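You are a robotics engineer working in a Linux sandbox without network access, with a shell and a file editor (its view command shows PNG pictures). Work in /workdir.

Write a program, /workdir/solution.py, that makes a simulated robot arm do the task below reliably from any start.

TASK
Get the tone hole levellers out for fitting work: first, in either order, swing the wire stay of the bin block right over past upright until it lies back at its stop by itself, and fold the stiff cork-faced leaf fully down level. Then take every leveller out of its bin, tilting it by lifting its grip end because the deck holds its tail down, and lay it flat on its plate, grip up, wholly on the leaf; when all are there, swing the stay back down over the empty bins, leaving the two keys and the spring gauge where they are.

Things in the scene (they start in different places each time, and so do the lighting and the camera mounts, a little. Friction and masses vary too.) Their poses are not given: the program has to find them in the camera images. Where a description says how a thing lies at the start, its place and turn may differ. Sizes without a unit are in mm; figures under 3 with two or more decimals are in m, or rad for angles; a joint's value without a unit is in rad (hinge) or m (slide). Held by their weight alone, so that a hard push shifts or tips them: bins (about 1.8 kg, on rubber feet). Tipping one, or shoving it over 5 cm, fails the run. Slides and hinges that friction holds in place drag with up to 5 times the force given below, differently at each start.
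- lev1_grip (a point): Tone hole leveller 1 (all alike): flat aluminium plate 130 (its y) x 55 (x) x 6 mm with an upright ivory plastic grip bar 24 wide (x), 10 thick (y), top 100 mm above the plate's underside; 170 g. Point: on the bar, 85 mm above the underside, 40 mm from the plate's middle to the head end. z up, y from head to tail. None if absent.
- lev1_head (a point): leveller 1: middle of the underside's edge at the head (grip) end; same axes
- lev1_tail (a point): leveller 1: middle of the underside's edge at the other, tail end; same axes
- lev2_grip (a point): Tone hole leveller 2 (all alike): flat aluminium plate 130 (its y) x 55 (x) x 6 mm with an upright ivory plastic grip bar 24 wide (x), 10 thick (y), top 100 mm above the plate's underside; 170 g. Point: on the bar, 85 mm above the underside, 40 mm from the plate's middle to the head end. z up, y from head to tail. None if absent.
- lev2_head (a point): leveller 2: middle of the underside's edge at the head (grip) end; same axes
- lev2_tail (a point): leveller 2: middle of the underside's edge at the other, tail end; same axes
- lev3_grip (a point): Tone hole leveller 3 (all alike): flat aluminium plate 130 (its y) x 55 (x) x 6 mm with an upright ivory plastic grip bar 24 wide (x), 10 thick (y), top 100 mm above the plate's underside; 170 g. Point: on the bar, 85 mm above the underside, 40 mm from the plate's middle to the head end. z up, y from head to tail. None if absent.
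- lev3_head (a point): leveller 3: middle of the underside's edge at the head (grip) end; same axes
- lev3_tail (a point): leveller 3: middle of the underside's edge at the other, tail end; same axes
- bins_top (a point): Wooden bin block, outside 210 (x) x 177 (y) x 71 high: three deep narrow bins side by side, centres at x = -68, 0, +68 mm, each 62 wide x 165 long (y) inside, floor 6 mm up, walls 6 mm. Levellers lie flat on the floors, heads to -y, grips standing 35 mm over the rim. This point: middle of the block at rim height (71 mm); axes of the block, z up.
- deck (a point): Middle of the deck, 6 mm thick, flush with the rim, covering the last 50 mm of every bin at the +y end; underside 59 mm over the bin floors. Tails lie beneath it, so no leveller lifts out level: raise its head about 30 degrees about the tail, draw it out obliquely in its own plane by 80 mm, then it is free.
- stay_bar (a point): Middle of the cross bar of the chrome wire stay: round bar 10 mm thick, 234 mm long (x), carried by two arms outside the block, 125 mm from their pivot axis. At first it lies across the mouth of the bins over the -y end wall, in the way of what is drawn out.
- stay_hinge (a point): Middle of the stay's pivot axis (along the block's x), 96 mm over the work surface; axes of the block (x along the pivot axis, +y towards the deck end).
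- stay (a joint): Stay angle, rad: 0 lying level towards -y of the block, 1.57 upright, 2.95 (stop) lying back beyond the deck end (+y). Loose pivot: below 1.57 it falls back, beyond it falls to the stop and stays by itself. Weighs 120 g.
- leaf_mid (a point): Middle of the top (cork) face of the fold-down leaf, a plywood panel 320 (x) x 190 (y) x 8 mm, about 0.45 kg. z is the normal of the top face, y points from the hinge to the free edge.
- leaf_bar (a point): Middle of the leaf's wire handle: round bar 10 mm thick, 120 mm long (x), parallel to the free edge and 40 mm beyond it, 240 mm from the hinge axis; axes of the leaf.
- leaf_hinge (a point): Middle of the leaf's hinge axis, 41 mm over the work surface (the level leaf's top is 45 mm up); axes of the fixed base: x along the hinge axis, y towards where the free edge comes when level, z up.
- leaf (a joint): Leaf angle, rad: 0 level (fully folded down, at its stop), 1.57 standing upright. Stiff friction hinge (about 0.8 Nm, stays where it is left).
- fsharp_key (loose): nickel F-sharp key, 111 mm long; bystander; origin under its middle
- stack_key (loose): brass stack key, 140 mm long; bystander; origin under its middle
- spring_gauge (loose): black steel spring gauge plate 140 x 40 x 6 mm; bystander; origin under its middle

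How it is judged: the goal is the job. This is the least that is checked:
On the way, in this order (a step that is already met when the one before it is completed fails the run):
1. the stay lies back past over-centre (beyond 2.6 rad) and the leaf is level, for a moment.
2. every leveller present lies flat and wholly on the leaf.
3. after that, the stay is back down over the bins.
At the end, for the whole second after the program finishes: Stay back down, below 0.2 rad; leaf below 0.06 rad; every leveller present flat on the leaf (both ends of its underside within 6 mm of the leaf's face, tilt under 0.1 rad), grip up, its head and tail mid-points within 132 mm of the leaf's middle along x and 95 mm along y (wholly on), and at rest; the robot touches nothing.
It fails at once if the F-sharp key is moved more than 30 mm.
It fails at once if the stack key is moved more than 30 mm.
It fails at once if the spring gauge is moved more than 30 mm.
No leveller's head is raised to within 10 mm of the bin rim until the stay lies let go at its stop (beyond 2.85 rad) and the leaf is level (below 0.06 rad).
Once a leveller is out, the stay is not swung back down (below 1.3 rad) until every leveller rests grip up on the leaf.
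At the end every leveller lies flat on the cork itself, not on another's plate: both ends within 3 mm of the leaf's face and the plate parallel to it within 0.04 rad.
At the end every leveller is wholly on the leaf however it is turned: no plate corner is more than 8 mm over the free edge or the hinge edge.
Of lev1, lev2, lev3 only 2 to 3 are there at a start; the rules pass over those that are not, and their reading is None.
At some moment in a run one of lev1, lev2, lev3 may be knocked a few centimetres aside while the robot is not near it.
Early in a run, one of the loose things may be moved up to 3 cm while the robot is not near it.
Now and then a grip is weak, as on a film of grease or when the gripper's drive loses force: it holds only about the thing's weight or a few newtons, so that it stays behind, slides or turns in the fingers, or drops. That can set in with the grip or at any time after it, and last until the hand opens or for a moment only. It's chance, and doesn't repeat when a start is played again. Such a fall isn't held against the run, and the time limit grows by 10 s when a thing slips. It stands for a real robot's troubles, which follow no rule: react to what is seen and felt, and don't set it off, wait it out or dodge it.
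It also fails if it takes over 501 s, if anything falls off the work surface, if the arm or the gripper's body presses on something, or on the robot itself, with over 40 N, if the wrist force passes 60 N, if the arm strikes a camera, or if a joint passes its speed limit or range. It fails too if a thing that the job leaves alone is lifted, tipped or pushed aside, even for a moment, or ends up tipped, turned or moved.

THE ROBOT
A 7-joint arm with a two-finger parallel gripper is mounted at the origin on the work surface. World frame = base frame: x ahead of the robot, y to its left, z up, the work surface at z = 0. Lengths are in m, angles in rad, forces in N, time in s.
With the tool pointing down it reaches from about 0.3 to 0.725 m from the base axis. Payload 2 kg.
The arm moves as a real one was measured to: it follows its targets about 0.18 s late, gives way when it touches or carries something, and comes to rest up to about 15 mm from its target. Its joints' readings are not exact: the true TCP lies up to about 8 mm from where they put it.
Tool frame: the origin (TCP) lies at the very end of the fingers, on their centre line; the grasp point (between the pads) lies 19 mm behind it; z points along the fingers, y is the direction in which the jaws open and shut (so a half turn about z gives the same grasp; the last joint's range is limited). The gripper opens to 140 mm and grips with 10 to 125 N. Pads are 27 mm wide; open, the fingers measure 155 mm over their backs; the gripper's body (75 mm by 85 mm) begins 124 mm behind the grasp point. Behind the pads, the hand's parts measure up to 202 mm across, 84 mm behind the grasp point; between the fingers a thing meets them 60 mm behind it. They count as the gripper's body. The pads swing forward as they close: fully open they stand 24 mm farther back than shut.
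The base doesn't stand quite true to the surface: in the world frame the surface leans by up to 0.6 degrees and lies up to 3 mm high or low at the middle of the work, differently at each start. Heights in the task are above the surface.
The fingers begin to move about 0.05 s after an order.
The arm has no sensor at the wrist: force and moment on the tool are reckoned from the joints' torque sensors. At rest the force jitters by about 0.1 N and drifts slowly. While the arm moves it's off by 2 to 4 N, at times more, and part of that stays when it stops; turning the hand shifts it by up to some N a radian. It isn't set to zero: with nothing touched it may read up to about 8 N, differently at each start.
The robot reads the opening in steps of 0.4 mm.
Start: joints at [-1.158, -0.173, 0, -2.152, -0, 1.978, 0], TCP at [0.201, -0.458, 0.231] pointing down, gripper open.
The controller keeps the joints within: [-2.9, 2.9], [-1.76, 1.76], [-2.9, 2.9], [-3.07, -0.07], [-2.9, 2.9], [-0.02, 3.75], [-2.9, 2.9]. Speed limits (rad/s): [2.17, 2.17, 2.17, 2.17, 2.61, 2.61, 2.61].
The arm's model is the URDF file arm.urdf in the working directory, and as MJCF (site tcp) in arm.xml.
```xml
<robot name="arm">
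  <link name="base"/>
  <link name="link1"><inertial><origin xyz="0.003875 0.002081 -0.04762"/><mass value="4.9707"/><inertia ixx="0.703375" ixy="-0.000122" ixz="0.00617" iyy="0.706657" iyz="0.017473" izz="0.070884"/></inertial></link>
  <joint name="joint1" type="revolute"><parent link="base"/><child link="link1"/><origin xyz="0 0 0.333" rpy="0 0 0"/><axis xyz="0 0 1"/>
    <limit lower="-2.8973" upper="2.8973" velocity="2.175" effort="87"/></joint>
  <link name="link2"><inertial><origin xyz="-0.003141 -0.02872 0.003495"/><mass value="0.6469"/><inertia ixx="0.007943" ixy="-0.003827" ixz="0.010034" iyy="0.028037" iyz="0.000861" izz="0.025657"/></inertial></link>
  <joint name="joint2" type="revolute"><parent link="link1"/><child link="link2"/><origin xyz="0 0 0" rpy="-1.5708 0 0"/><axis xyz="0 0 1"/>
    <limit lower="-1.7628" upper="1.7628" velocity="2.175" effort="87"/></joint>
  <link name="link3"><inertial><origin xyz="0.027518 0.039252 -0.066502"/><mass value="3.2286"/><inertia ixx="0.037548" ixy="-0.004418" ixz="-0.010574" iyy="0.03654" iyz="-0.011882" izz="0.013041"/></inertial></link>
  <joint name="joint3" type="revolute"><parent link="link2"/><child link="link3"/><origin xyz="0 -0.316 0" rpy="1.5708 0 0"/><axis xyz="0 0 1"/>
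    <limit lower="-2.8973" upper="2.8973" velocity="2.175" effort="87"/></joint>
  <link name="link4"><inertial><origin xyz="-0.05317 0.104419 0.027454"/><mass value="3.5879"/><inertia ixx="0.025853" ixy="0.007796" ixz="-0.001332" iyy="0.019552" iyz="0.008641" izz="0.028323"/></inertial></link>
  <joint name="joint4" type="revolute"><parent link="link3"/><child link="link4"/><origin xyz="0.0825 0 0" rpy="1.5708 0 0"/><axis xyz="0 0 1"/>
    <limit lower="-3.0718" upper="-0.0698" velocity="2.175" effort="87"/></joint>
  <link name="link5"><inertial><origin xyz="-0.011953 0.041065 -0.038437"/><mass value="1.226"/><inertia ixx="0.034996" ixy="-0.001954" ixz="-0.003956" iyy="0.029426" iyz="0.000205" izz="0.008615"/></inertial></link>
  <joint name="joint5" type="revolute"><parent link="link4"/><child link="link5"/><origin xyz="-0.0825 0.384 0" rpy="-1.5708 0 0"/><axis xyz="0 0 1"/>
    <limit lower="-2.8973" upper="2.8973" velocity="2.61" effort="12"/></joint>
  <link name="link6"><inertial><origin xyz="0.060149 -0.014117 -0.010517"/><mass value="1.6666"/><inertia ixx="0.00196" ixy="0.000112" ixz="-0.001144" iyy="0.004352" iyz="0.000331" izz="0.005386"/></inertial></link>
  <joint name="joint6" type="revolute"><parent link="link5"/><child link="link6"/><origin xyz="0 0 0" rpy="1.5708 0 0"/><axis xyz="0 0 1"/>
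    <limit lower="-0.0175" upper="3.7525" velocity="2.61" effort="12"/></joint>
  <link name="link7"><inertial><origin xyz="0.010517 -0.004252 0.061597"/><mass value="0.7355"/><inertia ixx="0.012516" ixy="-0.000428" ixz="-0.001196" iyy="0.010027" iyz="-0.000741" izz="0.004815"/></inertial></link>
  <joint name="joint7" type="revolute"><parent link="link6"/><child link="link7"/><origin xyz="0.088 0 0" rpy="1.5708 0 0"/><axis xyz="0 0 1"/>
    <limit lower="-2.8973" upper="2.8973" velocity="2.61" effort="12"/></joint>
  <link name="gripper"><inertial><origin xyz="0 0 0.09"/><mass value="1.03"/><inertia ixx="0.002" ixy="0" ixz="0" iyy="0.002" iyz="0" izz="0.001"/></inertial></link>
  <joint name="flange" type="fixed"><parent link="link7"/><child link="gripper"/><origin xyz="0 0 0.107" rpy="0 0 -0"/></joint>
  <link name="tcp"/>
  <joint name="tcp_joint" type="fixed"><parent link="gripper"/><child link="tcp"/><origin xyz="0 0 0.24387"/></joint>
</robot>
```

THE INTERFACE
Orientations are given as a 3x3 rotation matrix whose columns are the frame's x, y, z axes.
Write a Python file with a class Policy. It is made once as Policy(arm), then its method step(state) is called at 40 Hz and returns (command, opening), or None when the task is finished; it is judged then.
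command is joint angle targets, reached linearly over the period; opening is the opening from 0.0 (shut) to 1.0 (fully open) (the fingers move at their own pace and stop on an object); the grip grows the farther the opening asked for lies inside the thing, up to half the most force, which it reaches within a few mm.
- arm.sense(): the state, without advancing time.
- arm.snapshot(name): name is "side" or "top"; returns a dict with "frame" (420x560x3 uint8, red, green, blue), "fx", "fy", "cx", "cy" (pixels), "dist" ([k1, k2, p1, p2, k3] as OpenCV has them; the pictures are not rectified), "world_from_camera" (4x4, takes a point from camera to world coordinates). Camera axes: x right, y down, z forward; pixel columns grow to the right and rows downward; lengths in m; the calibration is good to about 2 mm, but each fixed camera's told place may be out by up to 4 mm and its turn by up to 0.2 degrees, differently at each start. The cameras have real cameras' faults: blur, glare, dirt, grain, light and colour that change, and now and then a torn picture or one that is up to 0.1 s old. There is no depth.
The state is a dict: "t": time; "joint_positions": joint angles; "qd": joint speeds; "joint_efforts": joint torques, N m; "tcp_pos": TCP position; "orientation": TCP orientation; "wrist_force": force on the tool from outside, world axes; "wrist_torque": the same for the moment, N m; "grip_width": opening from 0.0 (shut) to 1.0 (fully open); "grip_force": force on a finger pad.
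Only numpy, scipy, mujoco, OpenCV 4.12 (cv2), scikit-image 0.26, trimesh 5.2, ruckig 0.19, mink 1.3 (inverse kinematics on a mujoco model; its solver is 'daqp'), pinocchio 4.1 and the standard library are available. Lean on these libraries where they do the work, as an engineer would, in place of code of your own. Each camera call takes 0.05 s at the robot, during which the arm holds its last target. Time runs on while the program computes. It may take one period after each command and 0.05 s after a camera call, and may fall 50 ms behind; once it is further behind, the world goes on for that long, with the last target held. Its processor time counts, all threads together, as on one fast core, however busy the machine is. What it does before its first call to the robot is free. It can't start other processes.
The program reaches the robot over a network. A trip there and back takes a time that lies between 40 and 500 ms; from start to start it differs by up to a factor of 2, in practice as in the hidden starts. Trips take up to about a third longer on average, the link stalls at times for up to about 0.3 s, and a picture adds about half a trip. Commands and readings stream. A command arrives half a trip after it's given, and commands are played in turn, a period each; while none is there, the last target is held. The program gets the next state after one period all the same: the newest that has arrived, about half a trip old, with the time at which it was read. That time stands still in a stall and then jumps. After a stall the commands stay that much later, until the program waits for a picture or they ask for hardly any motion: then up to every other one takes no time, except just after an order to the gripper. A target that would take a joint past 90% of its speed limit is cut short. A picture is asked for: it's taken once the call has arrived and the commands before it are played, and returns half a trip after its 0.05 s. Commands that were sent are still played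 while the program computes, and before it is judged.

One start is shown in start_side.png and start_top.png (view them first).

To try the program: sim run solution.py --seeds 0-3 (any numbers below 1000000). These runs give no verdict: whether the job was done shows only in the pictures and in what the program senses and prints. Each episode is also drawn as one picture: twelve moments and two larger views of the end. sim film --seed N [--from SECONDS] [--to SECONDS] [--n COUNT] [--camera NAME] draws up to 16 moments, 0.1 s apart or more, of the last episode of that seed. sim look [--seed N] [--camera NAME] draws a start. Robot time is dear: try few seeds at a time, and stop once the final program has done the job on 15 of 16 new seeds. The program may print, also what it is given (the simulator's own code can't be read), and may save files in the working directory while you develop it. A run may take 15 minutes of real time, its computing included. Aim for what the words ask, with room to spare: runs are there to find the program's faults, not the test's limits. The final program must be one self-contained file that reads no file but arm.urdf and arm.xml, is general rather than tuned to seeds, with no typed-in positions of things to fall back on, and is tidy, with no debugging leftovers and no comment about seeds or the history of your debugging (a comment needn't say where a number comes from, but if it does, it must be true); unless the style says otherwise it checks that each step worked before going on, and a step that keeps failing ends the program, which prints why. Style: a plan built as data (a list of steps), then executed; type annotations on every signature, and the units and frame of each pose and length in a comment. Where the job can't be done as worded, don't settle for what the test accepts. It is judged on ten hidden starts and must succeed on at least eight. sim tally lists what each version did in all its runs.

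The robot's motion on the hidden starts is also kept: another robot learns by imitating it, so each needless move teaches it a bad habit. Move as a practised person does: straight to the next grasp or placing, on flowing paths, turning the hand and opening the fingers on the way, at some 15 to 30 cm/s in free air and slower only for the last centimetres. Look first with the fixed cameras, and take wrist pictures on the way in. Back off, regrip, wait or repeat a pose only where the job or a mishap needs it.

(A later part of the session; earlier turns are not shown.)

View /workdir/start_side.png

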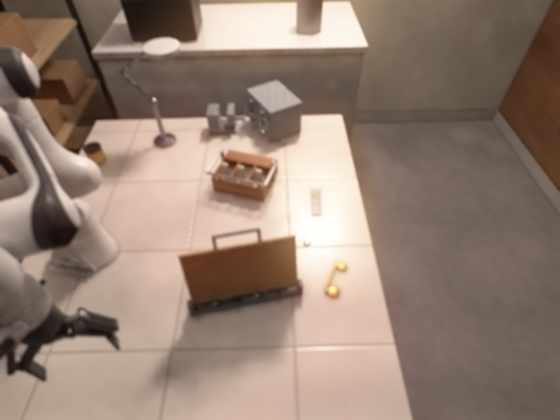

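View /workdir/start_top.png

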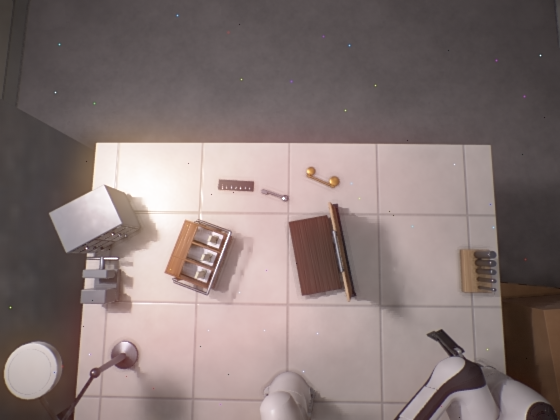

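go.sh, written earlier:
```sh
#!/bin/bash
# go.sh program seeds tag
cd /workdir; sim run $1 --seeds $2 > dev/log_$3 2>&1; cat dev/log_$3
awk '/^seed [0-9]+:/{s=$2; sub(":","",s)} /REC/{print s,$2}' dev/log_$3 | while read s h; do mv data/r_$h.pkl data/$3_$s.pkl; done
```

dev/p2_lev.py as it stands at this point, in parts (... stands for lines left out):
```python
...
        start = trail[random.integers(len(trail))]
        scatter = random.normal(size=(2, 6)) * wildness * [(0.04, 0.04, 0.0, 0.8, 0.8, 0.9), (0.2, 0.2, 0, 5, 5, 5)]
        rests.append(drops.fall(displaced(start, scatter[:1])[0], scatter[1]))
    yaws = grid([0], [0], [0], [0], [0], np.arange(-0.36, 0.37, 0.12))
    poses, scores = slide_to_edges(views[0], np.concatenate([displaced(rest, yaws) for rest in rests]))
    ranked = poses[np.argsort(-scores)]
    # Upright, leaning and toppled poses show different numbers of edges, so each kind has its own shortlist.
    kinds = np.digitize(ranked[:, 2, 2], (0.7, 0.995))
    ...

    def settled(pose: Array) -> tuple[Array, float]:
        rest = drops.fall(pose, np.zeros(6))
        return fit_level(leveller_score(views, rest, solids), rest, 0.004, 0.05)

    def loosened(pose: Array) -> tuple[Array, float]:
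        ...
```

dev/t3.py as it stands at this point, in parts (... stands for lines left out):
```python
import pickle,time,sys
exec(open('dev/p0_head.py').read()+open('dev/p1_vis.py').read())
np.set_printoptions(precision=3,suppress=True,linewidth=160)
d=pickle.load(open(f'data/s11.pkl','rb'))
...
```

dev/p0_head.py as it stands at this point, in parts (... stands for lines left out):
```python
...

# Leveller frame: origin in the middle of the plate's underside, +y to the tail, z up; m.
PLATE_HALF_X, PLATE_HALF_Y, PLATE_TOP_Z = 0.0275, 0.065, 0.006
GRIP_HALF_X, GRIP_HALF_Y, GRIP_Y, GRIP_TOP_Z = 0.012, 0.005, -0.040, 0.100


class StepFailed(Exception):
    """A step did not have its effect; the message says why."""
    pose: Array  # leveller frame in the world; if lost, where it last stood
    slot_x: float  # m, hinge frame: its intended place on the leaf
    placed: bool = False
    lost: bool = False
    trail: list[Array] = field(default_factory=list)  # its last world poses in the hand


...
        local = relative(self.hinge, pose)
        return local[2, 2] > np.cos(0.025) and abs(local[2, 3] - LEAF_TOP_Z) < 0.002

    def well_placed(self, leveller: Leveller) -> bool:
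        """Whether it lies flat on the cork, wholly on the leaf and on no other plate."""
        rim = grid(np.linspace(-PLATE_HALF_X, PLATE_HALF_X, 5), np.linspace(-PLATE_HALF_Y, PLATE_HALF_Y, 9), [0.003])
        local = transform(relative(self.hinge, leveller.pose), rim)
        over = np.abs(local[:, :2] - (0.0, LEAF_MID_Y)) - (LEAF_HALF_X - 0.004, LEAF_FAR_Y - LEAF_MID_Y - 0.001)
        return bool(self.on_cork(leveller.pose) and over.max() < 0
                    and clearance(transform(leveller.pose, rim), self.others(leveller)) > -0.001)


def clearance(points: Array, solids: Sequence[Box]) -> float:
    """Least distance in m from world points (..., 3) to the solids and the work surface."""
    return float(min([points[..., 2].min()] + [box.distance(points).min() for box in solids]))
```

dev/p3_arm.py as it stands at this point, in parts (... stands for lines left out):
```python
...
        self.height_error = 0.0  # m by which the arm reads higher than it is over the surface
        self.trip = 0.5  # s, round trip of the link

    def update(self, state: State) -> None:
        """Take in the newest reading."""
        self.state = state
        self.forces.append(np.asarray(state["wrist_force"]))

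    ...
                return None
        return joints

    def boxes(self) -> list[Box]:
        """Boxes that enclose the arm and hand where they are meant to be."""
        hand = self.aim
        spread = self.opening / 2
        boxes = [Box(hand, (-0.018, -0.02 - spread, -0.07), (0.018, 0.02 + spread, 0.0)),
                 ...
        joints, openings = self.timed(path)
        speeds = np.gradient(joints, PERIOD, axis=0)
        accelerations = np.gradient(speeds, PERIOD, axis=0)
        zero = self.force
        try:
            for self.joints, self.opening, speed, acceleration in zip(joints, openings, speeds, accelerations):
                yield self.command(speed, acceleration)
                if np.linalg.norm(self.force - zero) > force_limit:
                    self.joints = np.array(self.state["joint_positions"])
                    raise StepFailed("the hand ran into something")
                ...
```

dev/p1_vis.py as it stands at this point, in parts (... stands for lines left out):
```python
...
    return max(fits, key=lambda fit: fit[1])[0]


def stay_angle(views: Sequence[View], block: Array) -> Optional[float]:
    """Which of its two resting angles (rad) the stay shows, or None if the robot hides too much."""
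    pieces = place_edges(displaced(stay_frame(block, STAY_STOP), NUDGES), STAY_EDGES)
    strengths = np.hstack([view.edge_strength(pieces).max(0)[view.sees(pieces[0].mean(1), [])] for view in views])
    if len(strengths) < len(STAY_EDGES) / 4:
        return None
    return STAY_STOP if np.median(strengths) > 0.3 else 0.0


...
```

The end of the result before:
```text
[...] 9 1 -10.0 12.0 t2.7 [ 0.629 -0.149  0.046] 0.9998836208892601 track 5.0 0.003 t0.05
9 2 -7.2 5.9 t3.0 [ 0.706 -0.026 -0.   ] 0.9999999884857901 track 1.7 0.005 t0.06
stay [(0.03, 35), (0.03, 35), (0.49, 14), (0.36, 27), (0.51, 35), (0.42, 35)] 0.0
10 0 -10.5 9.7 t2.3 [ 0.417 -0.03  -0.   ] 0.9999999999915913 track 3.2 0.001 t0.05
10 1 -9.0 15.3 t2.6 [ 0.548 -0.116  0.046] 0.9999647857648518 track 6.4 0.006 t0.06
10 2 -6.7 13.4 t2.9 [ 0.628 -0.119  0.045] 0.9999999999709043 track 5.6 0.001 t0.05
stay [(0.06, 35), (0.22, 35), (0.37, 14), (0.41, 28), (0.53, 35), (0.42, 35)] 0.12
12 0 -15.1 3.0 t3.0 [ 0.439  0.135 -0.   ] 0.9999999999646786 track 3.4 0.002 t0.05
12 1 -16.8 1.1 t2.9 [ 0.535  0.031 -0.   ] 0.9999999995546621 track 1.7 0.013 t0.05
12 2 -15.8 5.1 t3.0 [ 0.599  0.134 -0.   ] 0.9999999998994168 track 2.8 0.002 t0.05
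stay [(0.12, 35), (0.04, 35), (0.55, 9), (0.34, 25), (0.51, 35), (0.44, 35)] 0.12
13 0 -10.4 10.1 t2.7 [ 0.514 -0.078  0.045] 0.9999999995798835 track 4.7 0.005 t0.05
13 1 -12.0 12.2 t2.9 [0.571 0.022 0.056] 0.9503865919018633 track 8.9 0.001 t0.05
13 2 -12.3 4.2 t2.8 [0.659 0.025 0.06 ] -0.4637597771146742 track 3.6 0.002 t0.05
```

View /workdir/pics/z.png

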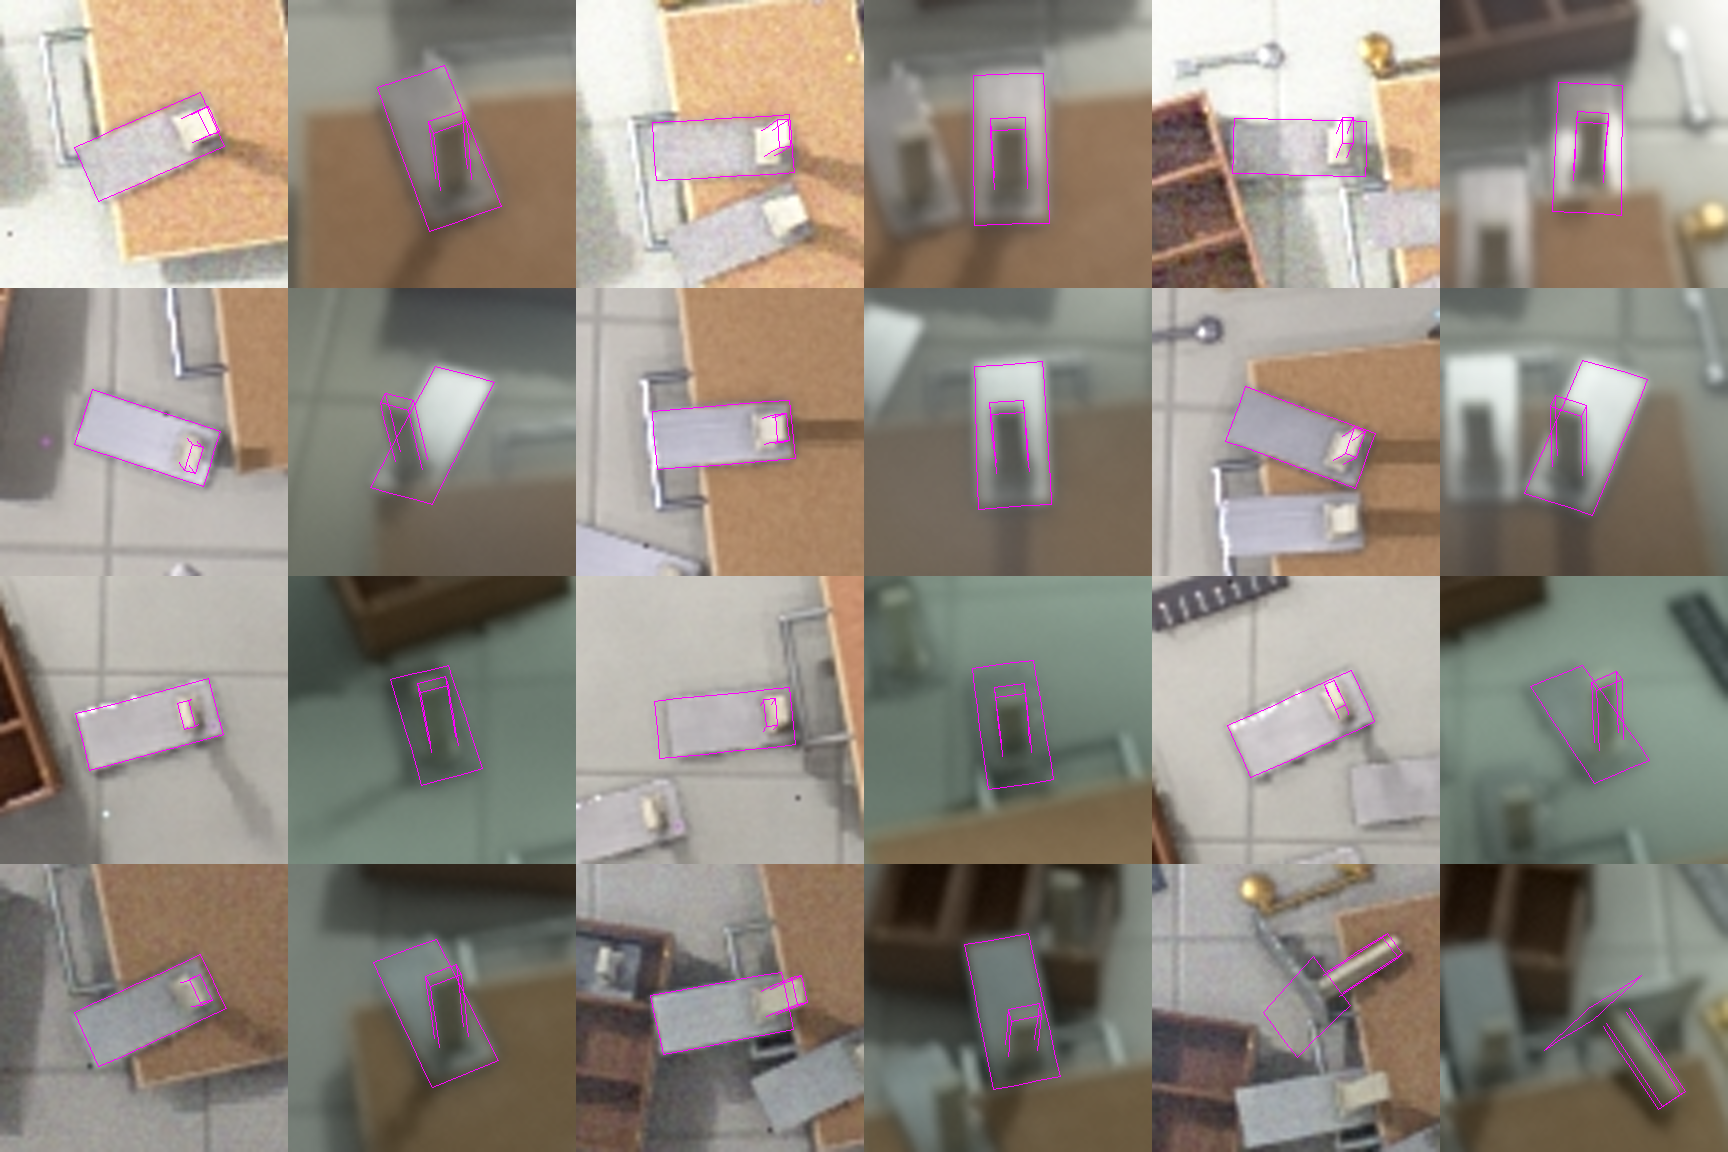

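```bash
cd /workdir; python3 - <<'E'
p='dev/p2_lev.py';s=open(p).read()
s=s.replace('''    yaws = grid([0], [0], [0], [0], [0], np.arange(-0.36, 0.37, 0.12))
    poses, scores = slide_to_edges(views[0], np.concatenate([displaced(rest, yaws) for rest in rests]))
''','''    yaws = grid([0], [0], [0], [0], [0], np.arange(-10, 11) * 0.12)
    poses, scores = slide_to_edges(views[0], np.concatenate(
        [displaced(rest, yaws[7:-7] if rest[2, 2] > 0.7 else yaws) for rest in rests]))
''').replace('''        return fit_level(leveller_score(views, rest, solids), rest, 0.004, 0.05)''','''        score = leveller_score(views, rest, solids)
        span = np.arange(-3, 4) * 0.004
        nearby = displaced(rest, grid(span, span, [0], [0], [0], [-0.07, 0.0, 0.07]))
        return fit_level(score, nearby[np.argmax(score(nearby))], 0.002, 0.04)''')
open(p,'w').write(s)
p='dev/p0_head.py';s=open(p).read()
a=s.index("def clearance")
s=s[:a]+'''def clearance(points: Array, solids: Sequence[Box]) -> Array:
    """Least distance in m from each set of world points (..., n, 3) to the solids and the work surface."""
    return np.min([points[..., 2]] + [box.distance(points) for box in solids], axis=(0, -1))


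'''
open(p,'w').write(s)
p='dev/p3_arm.py';s=open(p).read()
s=s.replace('''boxes(self) -> list[Box]:
        """Boxes that enclose the arm and hand where they are meant to be."""
        hand = self.aim''','''boxes(self, joints: Array) -> list[Box]:
        """Boxes that enclose the arm and hand at these joint angles (rad)."""
        hand = self.forward(joints)''')
open(p,'w').write(s)
E
sed -i 's/r.boxes()/r.boxes(r.joints)/' dev/t5.py
cat > dev/p4_job.py <<'E'
# ---------------------------------------------------------------------------- planning

APPROACH = 0.065  # m along the fingers: the straight way into and out of a grasp


class Transfer(NamedTuple):
    """How to move one leveller to the leaf."""
    grasp: Array  # TCP pose in the leveller frame
    thickness: float  # m of grip bar between the pads
    opening: float  # m, on the way in and out
    way_out: list[Array]  # world poses of the leveller until it is free
    target: Array  # world pose of the leveller on the leaf


def hand_points(opening: float) -> Array:
    """Points (m, TCP frame) on the outside of fingers, gripper and wrist at an opening in m."""
    gap = opening / 2
    sections = [(0.0135, gap + 0.009, 0.0), (0.0135, gap + 0.012, -0.04), (0.018, gap + 0.03, -0.07),
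                (0.02, 0.066 + gap / 2, -0.103), (0.04, 0.066, -0.143), (0.045, 0.045, -0.23),
                (0.07, 0.07, -0.27), (0.07, 0.07, -0.4)]  # half width, half depth, z
    return np.vstack([outline(*np.multiply(sections, (x, y, 1)))[:, 0] for x in (-1, 0, 1) for y in (-1, 1)])


def swept(poses: Sequence[Array], points: Array) -> Array:
    """World points (m) that points of a frame pass as the frame goes straight from pose to pose."""
    passed = []
    for start, end in zip(poses, poses[1:]):
        step = difference(start, end)
        count = 2 + int(np.linalg.norm(step[:3]) / 0.025 + np.linalg.norm(step[3:]) / 0.4)
        passed.append(displaced(start, np.outer(np.linspace(0, 1, count), step)))
    return transform(np.concatenate(passed), points).reshape(-1, 3)


def route(start: Array, goal: Array, points: Array, solids: Sequence[Box]) -> list[Array]:
    """World TCP poses that lead to goal, rising no more than keeps the points (TCP frame) clear."""
    margin = min(0.022, clearance(transform(np.array([start, goal]), points), solids).min() - 0.002)
    for height in min(start[2, 3], goal[2, 3]) + np.arange(0.0, 0.22, 0.03):
        way = [shift(z=height - end[2, 3]) @ end for end in (start, goal) if height > end[2, 3]] + [goal]
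        if clearance(swept([start, *way], points), solids) >= margin:
            break
    return way


def ways_out(scene: Scene, leveller: Leveller) -> list[list[Array]]:
    """Ways, best first, to free a leveller; each is a list of its world poses."""
    pose = leveller.pose

    def raised(low: Array, height: float) -> Array:
        return shift(z=max(0.03, height - transform(low, LEVELLER_POINTS)[:, 2].min())) @ low
    if not scene.in_bin(pose):
        # It may lie partly under the leaf or its handle, and must then come out sideways first.
        def room(way: list[Array]) -> float:
            gap = clearance(swept(way, LEVELLER_POINTS), scene.solids(leveller))
            sideways = clearance(swept([shift(z=0.008) @ pose, way[0]], LEVELLER_POINTS), scene.solids(leveller))
            return min(gap, 0.005) + min(sideways, 0.0) - 0.05 * separation(pose, way[0])
        asides = [shift(r * np.cos(a), r * np.sin(a), 0.008) @ pose
                  for r, a in [(0, 0), *grid([0.02, 0.05], np.arange(6) * np.pi / 3)]]
        return [max(([aside, raised(aside, 0.09)] for aside in asides), key=room)]
    tail = relative(scene.block, pose) @ shift(y=PLATE_HALF_Y)  # block frame
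    pitch = -np.arcsin(tail[2, 1])
    ways = []
    # At the edge of the arm's reach a smaller tilt (rad) has to do, with the tail held higher (m).
    for tilt, rise in ((0.52, 0.005), (0.42, 0.018), (0.33, 0.030)):
        back = np.clip(0.069 - tail[1, 3], -0.01, 0.01) if pitch < 0.2 else 0.0
        tails = [shift(0.0, part * back, part * rise) @ tail @ turn("x", -part * max(0.0, tilt - pitch))
                 for part in (0.25, 0.5, 0.75, 1.0)]
        drawn = [tails[-1] @ shift(y=-max(0.0, tails[-1][1, 3] - y) / np.cos(tilt)) for y in (0.0, -0.026)]
        way = [scene.block @ at @ shift(y=-PLATE_HALF_Y) for at in tails + drawn]
        ways.append([*way[:-1], raised(way[-1], 0.115)])
    return ways


def grasps(scene: Scene, leveller: Leveller, hand: Array) -> list[tuple[Array, float, float]]:
    """Grasps of the grip bar, best first: TCP pose in the leveller frame, thickness and opening in m."""
    solids = scene.solids(leveller) + leveller_boxes(leveller.pose)[:1]
    slants = [0.0, 0.3, -0.3] + ([] if leveller.pose[2, 2] > 0.98 else [0.6, -0.6, 0.85, -0.85, 1.1, -1.1, 1.3, -1.3])
    choices = grid(slants, [0.017, 0.009])  # rad about the jaws' axis; m that the tips pass the grip point
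    ranked = []
    for jaws, thickness, extra in ((0.0, 2 * GRIP_HALF_Y, 0.0), (np.pi / 2, 2 * GRIP_HALF_X, 0.7)):
        local = np.array([shift(0.0, GRIP_Y, 0.085 - 0.008 * abs(slant)) @ turn("z", jaws) @ turn("y", slant)
                          @ DOWN @ shift(z=depth) for slant, depth in choices])
        world = leveller.pose @ local
        lean = np.arccos(np.clip(-world[:, 2, 2], -1, 1))
        for play in (0.05, 0.03):
            gap = clearance(transform(world, hand_points(thickness + play)), solids)
            cost = (extra + lean ** 2 + choices[:, 0] ** 2 - 8 * choices[:, 1] - 5 * play
                    + 40 * np.maximum(0.009 - gap, 0.0))
            for i in np.flatnonzero((gap > 0.0) & (lean < 1.2)):
                for grasp in (local[i], local[i] @ turn("z", np.pi)):
                    turning = np.linalg.norm(difference(hand, leveller.pose @ grasp)[3:])
                    ranked.append((cost[i] + 0.15 * turning, grasp, thickness, thickness + play))
    return [entry[1:] for entry in sorted(ranked, key=lambda entry: entry[0])]


def free_places(scene: Scene, leveller: Leveller) -> list[Array]:
    """World poses on the leaf with room for a leveller, best first."""
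    xs = np.clip(leveller.slot_x + 0.011 * np.arange(-18, 19), -0.11, 0.11)
    choices = np.vstack([grid(np.unique(xs), [0.0, np.pi]), grid([-0.07, 0.0, 0.07], [-np.pi / 2, np.pi / 2])])
    poses = np.array([scene.hinge @ shift(x, LEAF_MID_Y, LEAF_TOP_Z) @ turn("z", yaw) for x, yaw in choices])
    gap = clearance(transform(poses, PLATE_POINTS), scene.others(leveller))
    turning = Rotation.from_matrix(poses[:, :3, :3] @ leveller.pose[:3, :3].T).magnitude()
    cost = (10 * np.abs(choices[:, 0] - leveller.slot_x) + 40 * np.maximum(0.02 - gap, 0.0)
            + 0.4 * turning + 2 * np.abs(np.sin(choices[:, 1])))
    return [poses[i] for i in np.argsort(cost) if gap[i] > 0.012]


def plan_transfer(robot: Robot, scene: Scene, leveller: Leveller, places: Sequence[Array]) -> Transfer:
    """The best grasp, way out and place that the arm can reach one after the other."""
    ways, solids = ways_out(scene, leveller), scene.solids(leveller)
    for grasp, thickness, opening in grasps(scene, leveller, robot.aim):
        holding = robot.reaches([leveller.pose @ grasp @ shift(z=-APPROACH), leveller.pose @ grasp], robot.joints)
        if holding is None:
            continue
        for way in ways:
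            free = robot.reaches([pose @ grasp for pose in way], holding)
            if free is None:
                continue
            hand = transform(grasp, hand_points(opening))
            for target in places:
                if (clearance(transform(target, hand), solids) > 0.008 and
                        robot.reaches([shift(z=APPROACH) @ target @ grasp, target @ grasp], free) is not None):
                    return Transfer(grasp, thickness, opening, way, target)
    raise StepFailed("no grasp on it is within reach")


# ----------------------------------------------------------------------------- looking

class Eyes:
    """Takes pictures and keeps the scene up to date with them."""

    def __init__(self, arm: Any, robot: Robot) -> None:
        self.arm, self.robot = arm, robot
        self.offsets = {"top": np.zeros(3), "side": np.zeros(3)}  # m, world frame: camera corrections
        self.history: dict[str, list[View]] = {"top": [], "side": []}

    def shoot(self, name: str, frames: int = 1) -> View:
        """A view from one camera, averaged over some frames; times the link on the way."""
        shots = [self.arm.snapshot(name) for _ in range(frames)]
        self.robot.update(self.arm.sense(), after_pause=True)
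        shot = {**shots[0], "frame": np.mean([shot["frame"] for shot in shots], 0), "t": self.robot.state["t"]}
        self.history[name].append(View(shot, self.offsets[name], self.robot.boxes(self.robot.joints)))
        return self.history[name][-1]

    def correct(self, name: str, change: Array) -> None:
        """Shift a camera, and its newest view, by change (m, world frame)."""
        self.offsets[name] = self.offsets[name] + change
        self.history[name][-1].eye += change

    def first_look(self) -> Scene:
        """Find leaf, block and levellers, and bring the two cameras into agreement."""
        top, side = views = self.shoot("top"), self.shoot("side")
        self.robot.trip = float(np.clip((side.shot["t"] - top.shot["t"] - 0.05) / 1.5, 0.1, 0.7))
        hinge, angle = find_leaf(views)
        scene = Scene(find_block(top, leaf_boxes(hinge, angle)), hinge, angle, 0.0, [])
        # Both cameras measure the side camera's left-right direction well, so they share that error.
        shared = -0.5 * (camera_error(side, scene) @ side.axes[:, 0]) * side.axes[:, 0]
        self.correct("top", shared)
        scene.block, _ = fit_block(top, shift(*shared[:2]) @ scene.block, 0.003)
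        scene.hinge, _, _ = fit_leaf([top], hinge, angle)
        self.correct("side", camera_error(side, scene))
        scene.levellers = find_levellers(views, scene)
        return scene

    def share_seen(self, name: str, pose: Array, points: Array) -> float:
        """Share of a thing's points (m, its own frame) that the robot left in sight in the newest view."""
        return float(self.history[name][-1].sees(transform(pose, points), []).mean())

    def update_fixtures(self, top: View, scene: Scene) -> None:
        """Follow block, stay and leaf as far as the newest top view shows them."""
        if self.share_seen("top", scene.block, BLOCK_EDGES[:, 0]) > 0.8:
            block, score = fit_block(top, scene.block, 0.003)
            if score < BLOCK_SEEN:
                block, score = fit_block(top, scene.block, 0.033)
            if score >= BLOCK_SEEN:
                scene.block = block
        stay = stay_angle(top, scene.block)
        scene.stay = scene.stay if stay is None else stay
        if self.share_seen("top", scene.hinge, LEAF_EDGES[:, 0]) > 0.8:
            angle = leaf_angle([top], scene.hinge)
            if angle > 0.3:  # smaller angles do not show from above; those are judged by touch
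                scene.leaf = angle
            elif scene.leaf == 0.0:
                face = edge_score([top], LEAF_EDGES[LEAF_EDGES[:, 0, 2] > 0], scene.hinge, [])
                scene.hinge, _ = fit_level(face, scene.hinge, 0.002, 0.01)

    def check(self, scene: Scene, levellers: Sequence[Leveller]) -> None:
        """One top picture to follow the fixtures and these levellers; bad news gets a second look."""
        top = self.shoot("top")
        self.update_fixtures(top, scene)
        fits = {one: track([top], scene, one) for one in levellers
                if not one.lost and self.share_seen("top", one.pose, LEVELLER_POINTS) > 0.7}
        if any(evidence < LEVELLER_SEEN or (one.placed and not scene.well_placed(one, pose))
               for one, (pose, evidence) in fits.items()):
            views = self.both_views(scene, 1)
            fits = {one: track(views, scene, one) for one in fits}
        # Of two plates that overlap, the one that moved farther is taken to lie on top.
        for one in sorted(fits, key=lambda one: separation(one.pose, fits[one][0])):
            pose, evidence = fits[one]
            if evidence < LEVELLER_SEEN:
                one.lost, one.placed = True, False
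            else:
                self.found(scene, one, pose)

    def both_views(self, scene: Scene, frames: int) -> list[View]:
        """Fresh top and side views that agree on where the fixtures are."""
        top, side = self.shoot("top", frames), self.shoot("side")
        self.update_fixtures(top, scene)
        self.correct("side", camera_error(side, scene))
        return [top, side]

    def found(self, scene: Scene, leveller: Leveller, pose: Array) -> None:
        """Note that a leveller has just been seen at a world pose."""
        leveller.pose, leveller.lost, leveller.trail = pose, False, []
        leveller.placed = scene.well_placed(leveller, pose)
        leveller.seen_at = self.robot.state["t"]

    def survey(self, scene: Scene) -> None:
        """With the arm out of the way, find everything again, fallen levellers included."""
        views = self.both_views(scene, 2)
        for one in sorted(scene.levellers, key=lambda one: one.lost):
            fits = [track(views, scene, one)]
            if fits[0][1] < (5.0 if one.lost else LEVELLER_SEEN):
                one.lost, one.placed = True, False
                known = max(one.seen_at, one.gripped_at)
                changes = [view.changes_since([old for old in self.history[name] if old.shot["t"] <= known])
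                           for view, name in zip(views, ("top", "side"))]
                while len(fits) < 5 and fits[-1][1] < 8.0:
                    fits.append(search(changes, scene, one))
            pose, evidence = max(fits, key=lambda fit: fit[1])
            if evidence < 0.0:
                raise StepFailed("a leveller cannot be found")
            self.found(scene, one, pose)


# ----------------------------------------------------------------------------- the job

class Step(NamedTuple):
    """One entry of the plan."""
    name: str
    run: Callable[[], Action]
    done: Callable[[], bool]  # judged from what has been seen and felt


class Job:
    """The steps of the task, and the plan that orders them."""

    def __init__(self, robot: Robot, eyes: Eyes, scene: Scene) -> None:
        self.robot, self.eyes, self.scene = robot, eyes, scene
        self.back_off = 0.0  # m along the fingers until they are clear of what they last handled
        self.inspected = False

    def plan(self) -> list[Step]:
        """The task as a list of steps; the first one that is not done is always the next to run."""
        scene = self.scene
        return [
            Step("fold the leaf down", self.fold_leaf, lambda: scene.leaf == 0.0),
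            Step("swing the stay back", self.open_stay,
                 lambda: scene.stay == STAY_STOP or not any(scene.in_bin(one.pose) for one in scene.levellers)),
            *(Step(f"lay leveller {number} on the leaf", partial(self.transfer, one), partial(getattr, one, "placed"))
              for number, one in enumerate(scene.levellers, 1)),
            Step("swing the stay down", self.close_stay, lambda: scene.stay == 0.0),
            Step("inspect the result", self.inspect, lambda: self.inspected)]

    def way_to(self, goal: Array, opening: Optional[float] = None) -> list[Waypoint]:
        """Path of the empty hand to a world TCP pose, taking on an opening (m) on the way."""
        clear = self.robot.aim @ shift(z=-self.back_off)
        self.back_off = 0.0
        points = hand_points(max(self.robot.opening, opening or 0.0))
        return [Waypoint(clear, FAST)] + [Waypoint(pose, FAST, opening)
                                          for pose in route(clear, goal, points, self.scene.solids())]

    def grip(self, pose: Array, opening: float, closed: float) -> Action:
        """Go to a world TCP pose with the fingers at opening and shut them to closed, both in m."""
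        path = self.way_to(pose @ shift(z=-APPROACH), opening)
        self.back_off = APPROACH
        yield from self.robot.move([*path, Waypoint(pose @ shift(z=-0.025), STEADY), Waypoint(pose, SLOW),
                                    Waypoint(pose, SLOW, closed)])
        yield from self.robot.hold(0.15)

    def release(self, opening: float) -> Action:
        """Let go by opening the fingers to opening (m)."""
        self.robot.opening, self.robot.push = opening, np.zeros(3)
        yield from self.robot.hold(0.2)

    def holds(self) -> bool:
        """Whether there is something between the pads."""
        width = self.robot.width
        return width > 0.004 and (width > self.robot.opening + 0.0008 or self.robot.state["grip_force"] > 5.0)

    def fold_leaf(self) -> Action:
        """Push the leaf down with the shut fingers, beside its handle, and feel for its stop."""
        robot, scene, start = self.robot, self.scene, self.scene.leaf
        x = 0.11 * np.sign(np.linalg.inv(scene.hinge)[0, 3])  # m, hinge frame: the end nearer the robot
        zero, drag = robot.force, 0.0  # N

        def fingertip(angle: float, gap: float = 0.0) -> Array:
            """World TCP pose, gap (m) off the cork of the leaf at angle (rad)."""
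            lean = max(start - 1.15, 0.25 * start) * angle / start
            return (scene.hinge @ turn("x", angle) @ shift(x, 0.172, LEAF_TOP_Z + gap + 0.007 * np.sin(angle - lean))
                    @ turn("x", lean - angle) @ DOWN)

        def lean_in() -> None:
            """Feed forward the drag that is felt, so that a stiff hinge does not bend the arm away."""
            nonlocal zero, drag
            felt, meant = (np.arctan2(*relative(scene.hinge, pose)[2:0:-1, 3]) for pose in (robot.pose, robot.aim))
            if felt > start + 0.15:
                zero = robot.force
            drag += 0.08 * (np.clip((robot.force - zero) @ (scene.hinge @ turn("x", felt))[:3, 2], 0.0, 26.0) - drag)
            robot.push = -0.85 * drag * (scene.hinge @ turn("x", meant))[:3, 2]

        behind = fingertip(start, 0.05)
        beside = shift(*scene.hinge[:3, 0] * x) @ behind
        path = self.way_to(behind, 0.0)
        if len(path) > 2 and len(route(path[0].pose, beside, hand_points(0.0), scene.solids())) == 1:
            path = [path[0], Waypoint(beside, FAST, 0.0), Waypoint(behind, FAST)]
        path.append(Waypoint(fingertip(start, 0.015), STEADY))
        path += [Waypoint(fingertip(angle), STEADY if 0.1 < angle < start - 0.12 else SLOW)
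                 for angle in np.linspace(start, 0.0, 16)]
        self.back_off = 0.04
        yield from robot.move(path, lean_in, force_limit=42.0)
        robot.push = np.array([0.0, 0.0, -min(drag + 13.0, 34.0)])
        yield from robot.hold(robot.trip + 0.3)
        robot.push = np.zeros(3)
        height = relative(scene.hinge, robot.pose)[2, 3] - LEAF_TOP_Z
        if abs(height) > 0.015:
            scene.leaf = 0.2
            raise StepFailed(f"the fingers stopped {height * 1000:.0f} mm above the level leaf's face")
        robot.height_error += height
        scene.leaf = 0.0

    def stay_arc(self, start: float, end: float) -> list[Array]:
        """World TCP poses, pointing down, that hold the stay's bar from one angle to another (rad)."""
        block = self.scene.block
        x = 0.034 * np.sign(np.linalg.inv(block)[0, 3])  # m, block frame: over the divider nearer the robot
        hand = turn("z", heading(block)) @ DOWN @ shift(z=0.016)
        if hand[:3, 0] @ self.robot.aim[:3, 0] < 0:
            hand = hand @ turn("z", np.pi)
        arc = [shift(*(stay_frame(block, angle) @ shift(x))[:3, 3]) @ hand for angle in np.linspace(start, end, 24)]
        if abs(self.robot.inverse(arc[0], self.robot.joints)[6]) > 2.3:
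            return [pose @ turn("z", np.pi) for pose in arc]
        return arc

    def swing_stay(self, arc: Sequence[Array]) -> Action:
        """Carry the gripped stay along an arc of world TCP poses and let it go."""
        def still_held() -> None:
            if not self.holds():
                raise StepFailed("the stay is not between the fingers")
        still_held()
        yield from self.robot.move([Waypoint(pose, 0.2) for pose in arc], still_held)
        yield from self.release(0.05)
        self.back_off = 0.045

    def open_stay(self) -> Action:
        """Swing the stay over to just short of its stop, where it settles by itself."""
        arc = self.stay_arc(0.0, STAY_STOP - 0.1)
        yield from self.grip(arc[0], 0.05, 0.007)  # a light grip, so that the bar turns between the pads
        yield from self.robot.hold(self.robot.trip)
        yield from self.swing_stay(arc)
        self.scene.stay = STAY_STOP
        self.eyes.check(self.scene, self.scene.levellers)

    def close_stay(self) -> Action:
        """Take hold of the stay, see that every leveller is on the leaf, and swing it down."""
        self.inspected = False
        arc = self.stay_arc(STAY_STOP, 0.08)
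        yield from self.grip(arc[0], 0.05, 0.007)
        self.eyes.check(self.scene, self.scene.levellers)
        if not all(one.placed for one in self.scene.levellers):
            yield from self.release(0.05)
        elif any(one.seen_at < one.gripped_at for one in self.scene.levellers):
            raise StepFailed("the arm hides a leveller")
        else:
            yield from self.swing_stay(arc)
            self.scene.stay = 0.0

    def transfer(self, leveller: Leveller) -> Action:
        """Grip a leveller wherever it is and lay it on the leaf."""
        robot, scene = self.robot, self.scene
        self.inspected = False
        others = [one for one in scene.levellers if one is not leveller]
        places = free_places(scene, leveller)
        if not places:
            self.make_room(others)
            return
        move = plan_transfer(robot, scene, leveller, places)
        yield from self.grip(leveller.pose @ move.grasp, move.opening, 0.0)
        if any(one.placed for one in others):
            self.eyes.check(scene, [one for one in others if one.placed])
            same_way = [place for place in free_places(scene, leveller) if place[:3, 0] @ move.target[:3, 0] > 0.9]
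            if not same_way or any(one.lost for one in others):
                yield from self.release(move.opening)
                return
            move = move._replace(target=same_way[0])
        else:
            yield from robot.hold(robot.trip)
        yield from self.confirm_grip(move.thickness)
        yield from self.carry(leveller, move)
        yield from self.release(move.opening)
        leveller.pose, leveller.placed, leveller.lost = move.target, True, False
        if not all(one.placed for one in others):
            self.eyes.check(scene, [one for one in others if not one.placed])

    def make_room(self, others: Sequence[Leveller]) -> Action:
        """Lay the leveller that strays farthest from its own place on the leaf afresh."""
        def stray(one: Leveller) -> float:
            return np.abs(transform(relative(self.scene.hinge, one.pose), LEVELLER_POINTS)[:, 0] - one.slot_x).max()
        movable = [one for one in others if not self.scene.in_bin(one.pose) and free_places(self.scene, one)]
        if not movable:
            raise StepFailed("there is no room on the leaf")
        yield from self.transfer(max(movable, key=stray))

    def confirm_grip(self, thickness: float) -> Action:
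        """See that the pads press on a bar of this thickness (m); a slack grip is taken afresh once."""
        robot = self.robot
        for _ in range(16):  # the reading may be late
            if robot.state["grip_force"] < 25.0:
                yield from robot.hold(PERIOD)
        if abs(robot.width - thickness) > 0.007:
            raise StepFailed(f"the fingers closed to {robot.width * 1000:.0f} mm, not on the grip bar")
        if robot.state["grip_force"] < 25.0:
            print("the grip is slack: gripping again")
            yield from self.release(thickness + 0.03)
            robot.opening = 0.0
            yield from robot.hold(robot.trip + 0.3)

    def carry(self, leveller: Leveller, move: Transfer) -> Action:
        """Free the gripped leveller, carry it over and press it lightly onto the cork."""
        robot, scene = self.robot, self.scene
        in_hand = np.linalg.inv(move.grasp)  # leveller pose in the TCP frame
        down = move.target @ move.grasp
        skim = [shift(z=0.003) @ pose for pose in (leveller.pose, move.target)]
        if scene.on_cork(leveller.pose) and clearance(swept(skim, PLATE_POINTS), scene.others(leveller)) > 0.002:
            path = [Waypoint(pose @ move.grasp, SLOW) for pose in skim]
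        else:
            free = move.way_out[-1] @ move.grasp
            points = np.vstack([hand_points(move.thickness), transform(in_hand, LEVELLER_POINTS)])
            path = [Waypoint(pose @ move.grasp, STEADY) for pose in move.way_out[:-1]]
            path += [Waypoint(pose, FAST)
                     for pose in (free, *route(free, shift(z=APPROACH) @ down, points, scene.solids(leveller)))]
            path.append(Waypoint(shift(z=0.015) @ down, STEADY))
        path.append(Waypoint(shift(z=-0.007) @ down, SLOW))

        def still_held() -> None:
            leveller.trail = [*leveller.trail[-15:], robot.pose @ in_hand]
            if not self.holds():
                raise StepFailed("it slipped out of the fingers")
        leveller.lost, leveller.gripped_at = True, robot.state["t"]
        robot.push = np.array([0.0, 0.0, LEVELLER_WEIGHT])
        yield from robot.move(path, still_held, force_limit=28.0)
        leveller.trail.append(move.target)

    def stand_clear(self, points: Array) -> Action:
        """Draw the hand back just far enough for the top camera to see these world points (m)."""
        robot, scene = self.robot, self.scene
        here = robot.aim @ shift(z=-self.back_off)
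        x, y, _ = scene.block[:3, 3] + (scene.hinge @ shift(y=LEAF_FAR_Y))[:3, 3]
        yaw = heading(here) - np.arctan2(here[1, 3], here[0, 3])
        tucked = turn("z", np.arctan2(y, x)) @ shift(0.31, 0.0, 0.28) @ turn("z", yaw) @ DOWN
        eye = self.eyes.history["top"][-1].eye
        for pose in displaced(here, np.outer(np.linspace(0, 1, 6), difference(here, tucked))):
            if not any(box.hides(points, eye).any() for box in robot.boxes(robot.inverse(pose, robot.joints))):
                break
        yield from robot.move(self.way_to(pose), force_limit=45.0)

    def inspect(self) -> Action:
        """Take the hand away and see that everything still lies as it should."""
        levellers = self.scene.levellers
        yield from self.stand_clear(np.vstack([transform(one.pose, PLATE_SAMPLES[:-1]) for one in levellers]))
        self.eyes.check(self.scene, levellers)
        self.inspected = True

    def recover(self) -> Action:
        """After a mishap: let go, move out of the cameras' way and find everything again."""
        scene = self.scene
        yield from self.release(max(0.05, self.robot.opening))
        around = grid([-0.12, 0.0, 0.12], [-0.12, 0.0, 0.12], [0.0])
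        poses = [scene.block, scene.hinge @ shift(y=LEAF_MID_Y), *(one.pose for one in scene.levellers),
                 *(shift(*one.trail[-1][:2, 3]) for one in scene.levellers if one.trail)]
        yield from self.stand_clear(transform(np.array(poses), around))
        self.eyes.survey(scene)


MAX_TRIES = 6  # of one step


class Policy:
    """Looks, builds the plan and works through it, one command a period."""

    def __init__(self, arm: Any) -> None:
        self.robot = Robot()
        self.eyes = Eyes(arm, self.robot)
        self.commands = self.run()

    def step(self, state: State) -> Optional[Command]:
        """The next command, or None when the job is done or given up."""
        self.robot.update(state)
        return next(self.commands, None)

    def run(self) -> Action:
        """The whole task."""
        self.robot.joints = np.array(self.robot.state["joint_positions"])
        self.robot.opening = 0.0
        yield from self.robot.hold(PERIOD)
        for _ in range(MAX_TRIES):
            try:
                self.scene = self.eyes.first_look()
            except StepFailed as failure:
                print(f"look at the work: {failure}")
            else:
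                yield from self.execute(Job(self.robot, self.eyes, self.scene))
                return
        print("giving up: the work cannot be made out")

    def execute(self, job: Job) -> Action:
        """Run the first step that is not done until all are, or one keeps failing."""
        plan = job.plan()
        tries = {step.name: 0 for step in plan}
        mishap: Optional[StepFailed] = None
        while step := next((step for step in plan if not step.done()), None):
            if tries[step.name] >= MAX_TRIES:
                print(f"giving up: cannot {step.name}: {mishap or 'it does not stay done'}")
                return
            recovering = mishap is not None or any(one.lost for one in job.scene.levellers)
            try:
                yield from job.recover() if recovering else step.run()
                mishap = None
            except StepFailed as failure:
                mishap = failure
                print(f"{step.name}: {failure}")
            tries[step.name] += mishap is not None or not recovering
        print("done: the levellers are on the leaf and the stay is down")
E
python3 - <<'E'
p='/workdir/dev/p4_job.py';s=open(p).read()
s=s.replace("            self.make_room(others)","            yield from self.make_room(others)").replace("; times the link on the way","")
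open(p,'w').write(s)
p='/workdir/dev/p0_head.py';s=open(p).read()
s=s.replace("    lost: bool = False\n","    lost: bool = False  # in the hand, or not where it should be\n    seen_at: float = 0.0  # s\n    gripped_at: float = 0.0  # s\n")
s=s.replace("well_placed(self, leveller: Leveller)","well_placed(self, leveller: Leveller, pose: Array)").replace("Whether it lies flat on the cork,","Whether at this world pose it lies flat on the cork,").replace("leveller.pose","pose").replace("-0.040, 0.100\n","-0.040, 0.100\nLEVELLER_WEIGHT = 1.7  # N\n").replace("Iterator, ","")
open(p,'w').write(s)
p='/workdir/dev/p3_arm.py';s=open(p).read()
s=s.replace('''state: State) -> None:
        """Take in the newest reading."""
''','''state: State, after_pause: bool = False) -> None:
        """Take in the newest reading; after a pause the earlier forces no longer count."""
        if after_pause:
            self.forces.clear()
''')
open(p,'w').write(s)
p='/workdir/dev/p1_vis.py';s=open(p).read()
s=s.replace("def stay_angle(views: Sequence[View]","def stay_angle(top: View").replace("np.hstack([view.edge_strength(pieces).max(0)[view.sees(pieces[0].mean(1), [])] for view in views])","top.edge_strength(pieces).max(0)[top.sees(pieces[0].mean(1), [])]").replace("len(STAY_EDGES) / 4","len(STAY_EDGES) * 0.7").replace("> 0.3 else","> 0.27 else")
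open(p,'w').write(s)
# force guard: its zero is taken once the readings show the hand under way
p='/workdir/dev/p3_arm.py';s=open(p).read()
s=s.replace('''        zero = self.force
        try:''','''        zero, under_way = self.force, self.state["t"] + self.trip + 0.5
        try:''').replace('''                if np.linalg.norm(self.force - zero) > force_limit:''','''                if self.state["t"] < under_way:  # the readings still show what the hand pressed on before
                    zero = self.force
                elif np.linalg.norm(self.force - zero) > force_limit:''')
open(p,'w').write(s)
E
cat >> dev/rec.py <<'E'
def _wrap(n):
    f=getattr(Job,n)
    def g(s,*a):
        t=s.robot.state['t']
        try: yield from f(s,*a)
        finally:
            if n in('inspect','recover'):
                print('   ',n,'%.1f'%s.robot.state['t'],[(np.round(1e3*(relative(s.scene.hinge,o.pose)[:3,3]-(o.slot_x,.105,.004))).astype(int).tolist(),round(heading(relative(s.scene.hinge,o.pose)),2),round(float(o.pose[2,2]),2),int(o.placed)) for o in s.scene.levellers],'dz %.1f trip %.2f'%(1e3*s.robot.height_error,s.robot.trip),' '.join(_T)); _T.clear()
            else: _T.append('%s@%.0f'%(n[:5],t))
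    setattr(Job,n,g)
_T=[]
for _n in ('fold_leaf','open_stay','close_stay','transfer','inspect','recover'): _wrap(_n)
E
cat > dev/mk.sh <<'E'
cd /workdir; cat dev/p0_head.py dev/p1_vis.py dev/p2_lev.py dev/p3_arm.py dev/p4_job.py > solution.py; cat solution.py dev/rec.py > dev/run.py
E
sh dev/mk.sh; dev/go.sh dev/run.py 3-6 b
```

```text
seed 3: ran (49.36 s, 3.64 s of it while the program computed)
  peaks (forces smoothed over 0.04 s; joint_speed as a share of its limit): {'wrist_N': 13.23, 'joint_speed': 0.45}
  printed:
        inspect 39.2 [([6, 7, 0], -0.01, 1.0, 1), ([-1, 73, 0], 0.0, 1.0, 0)] dz -1.4 trip 0.39 fold_@1 open_@8 trans@14 trans@21 close@29
        inspect 47.6 [([6, 4, 0], 0.0, 1.0, 1), ([3, 6, 0], -0.0, 1.0, 1)] dz -1.4 trip 0.39 trans@39
    done: the levellers are on the leaf and the stay is down
    REC cd73d4
seed 4: ran (51.45 s, 3.45 s of it while the program computed)
  peaks (forces smoothed over 0.04 s; joint_speed as a share of its limit): {'wrist_N': 19.35, 'joint_speed': 0.5}
  printed:
        inspect 49.7 [([0, 9, 0], -0.0, 1.0, 1), ([7, 9, 0], 0.0, 1.0, 1), ([5, 10, 0], 0.01, 1.0, 1)] dz 7.3 trip 0.46 fold_@1 open_@8 trans@14 trans@23 trans@32 close@41
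    done: the levellers are on the leaf and the stay is down
    REC f07bfa
seed 5: ran (50.32 s, 3.27 s of it while the program computed)
  peaks (forces smoothed over 0.04 s; joint_speed as a share of its limit): {'wrist_N': 11.93, 'joint_speed': 0.42}
  printed:
        inspect 48.5 [([0, 6, 0], -0.0, 1.0, 1), ([1, 6, 0], 0.0, 1.0, 1), ([3, 7, 0], 0.01, 1.0, 1)] dz 0.4 trip 0.50 fold_@1 open_@8 trans@14 trans@22 trans@31 close@39
    done: the levellers are on the leaf and the stay is down
    REC 9df68e
seed 6: ran (43.42 s, 3.41 s of it while the program computed)
  peaks (forces smoothed over 0.04 s; joint_speed as a share of its limit): {'wrist_N': 21.01, 'joint_speed': 0.47}
  printed:
        inspect 41.8 [([4, 5, 0], -0.02, 1.0, 1), ([4, 2, 0], -0.01, 1.0, 1)] dz 6.5 trip 0.33 fold_@1 open_@8 trans@13 trans@20 trans@29 close@34
    done: the levellers are on the leaf and the stay is down
    REC 094cd0
seed 3 drawn, picture: /workdir/pics/film_37_3.png
seed 4 drawn, picture: /workdir/pics/film_37_4.png
seed 5 drawn, picture: /workdir/pics/film_37_5.png
seed 6 drawn, picture: /workdir/pics/film_37_6.png
4 run
```

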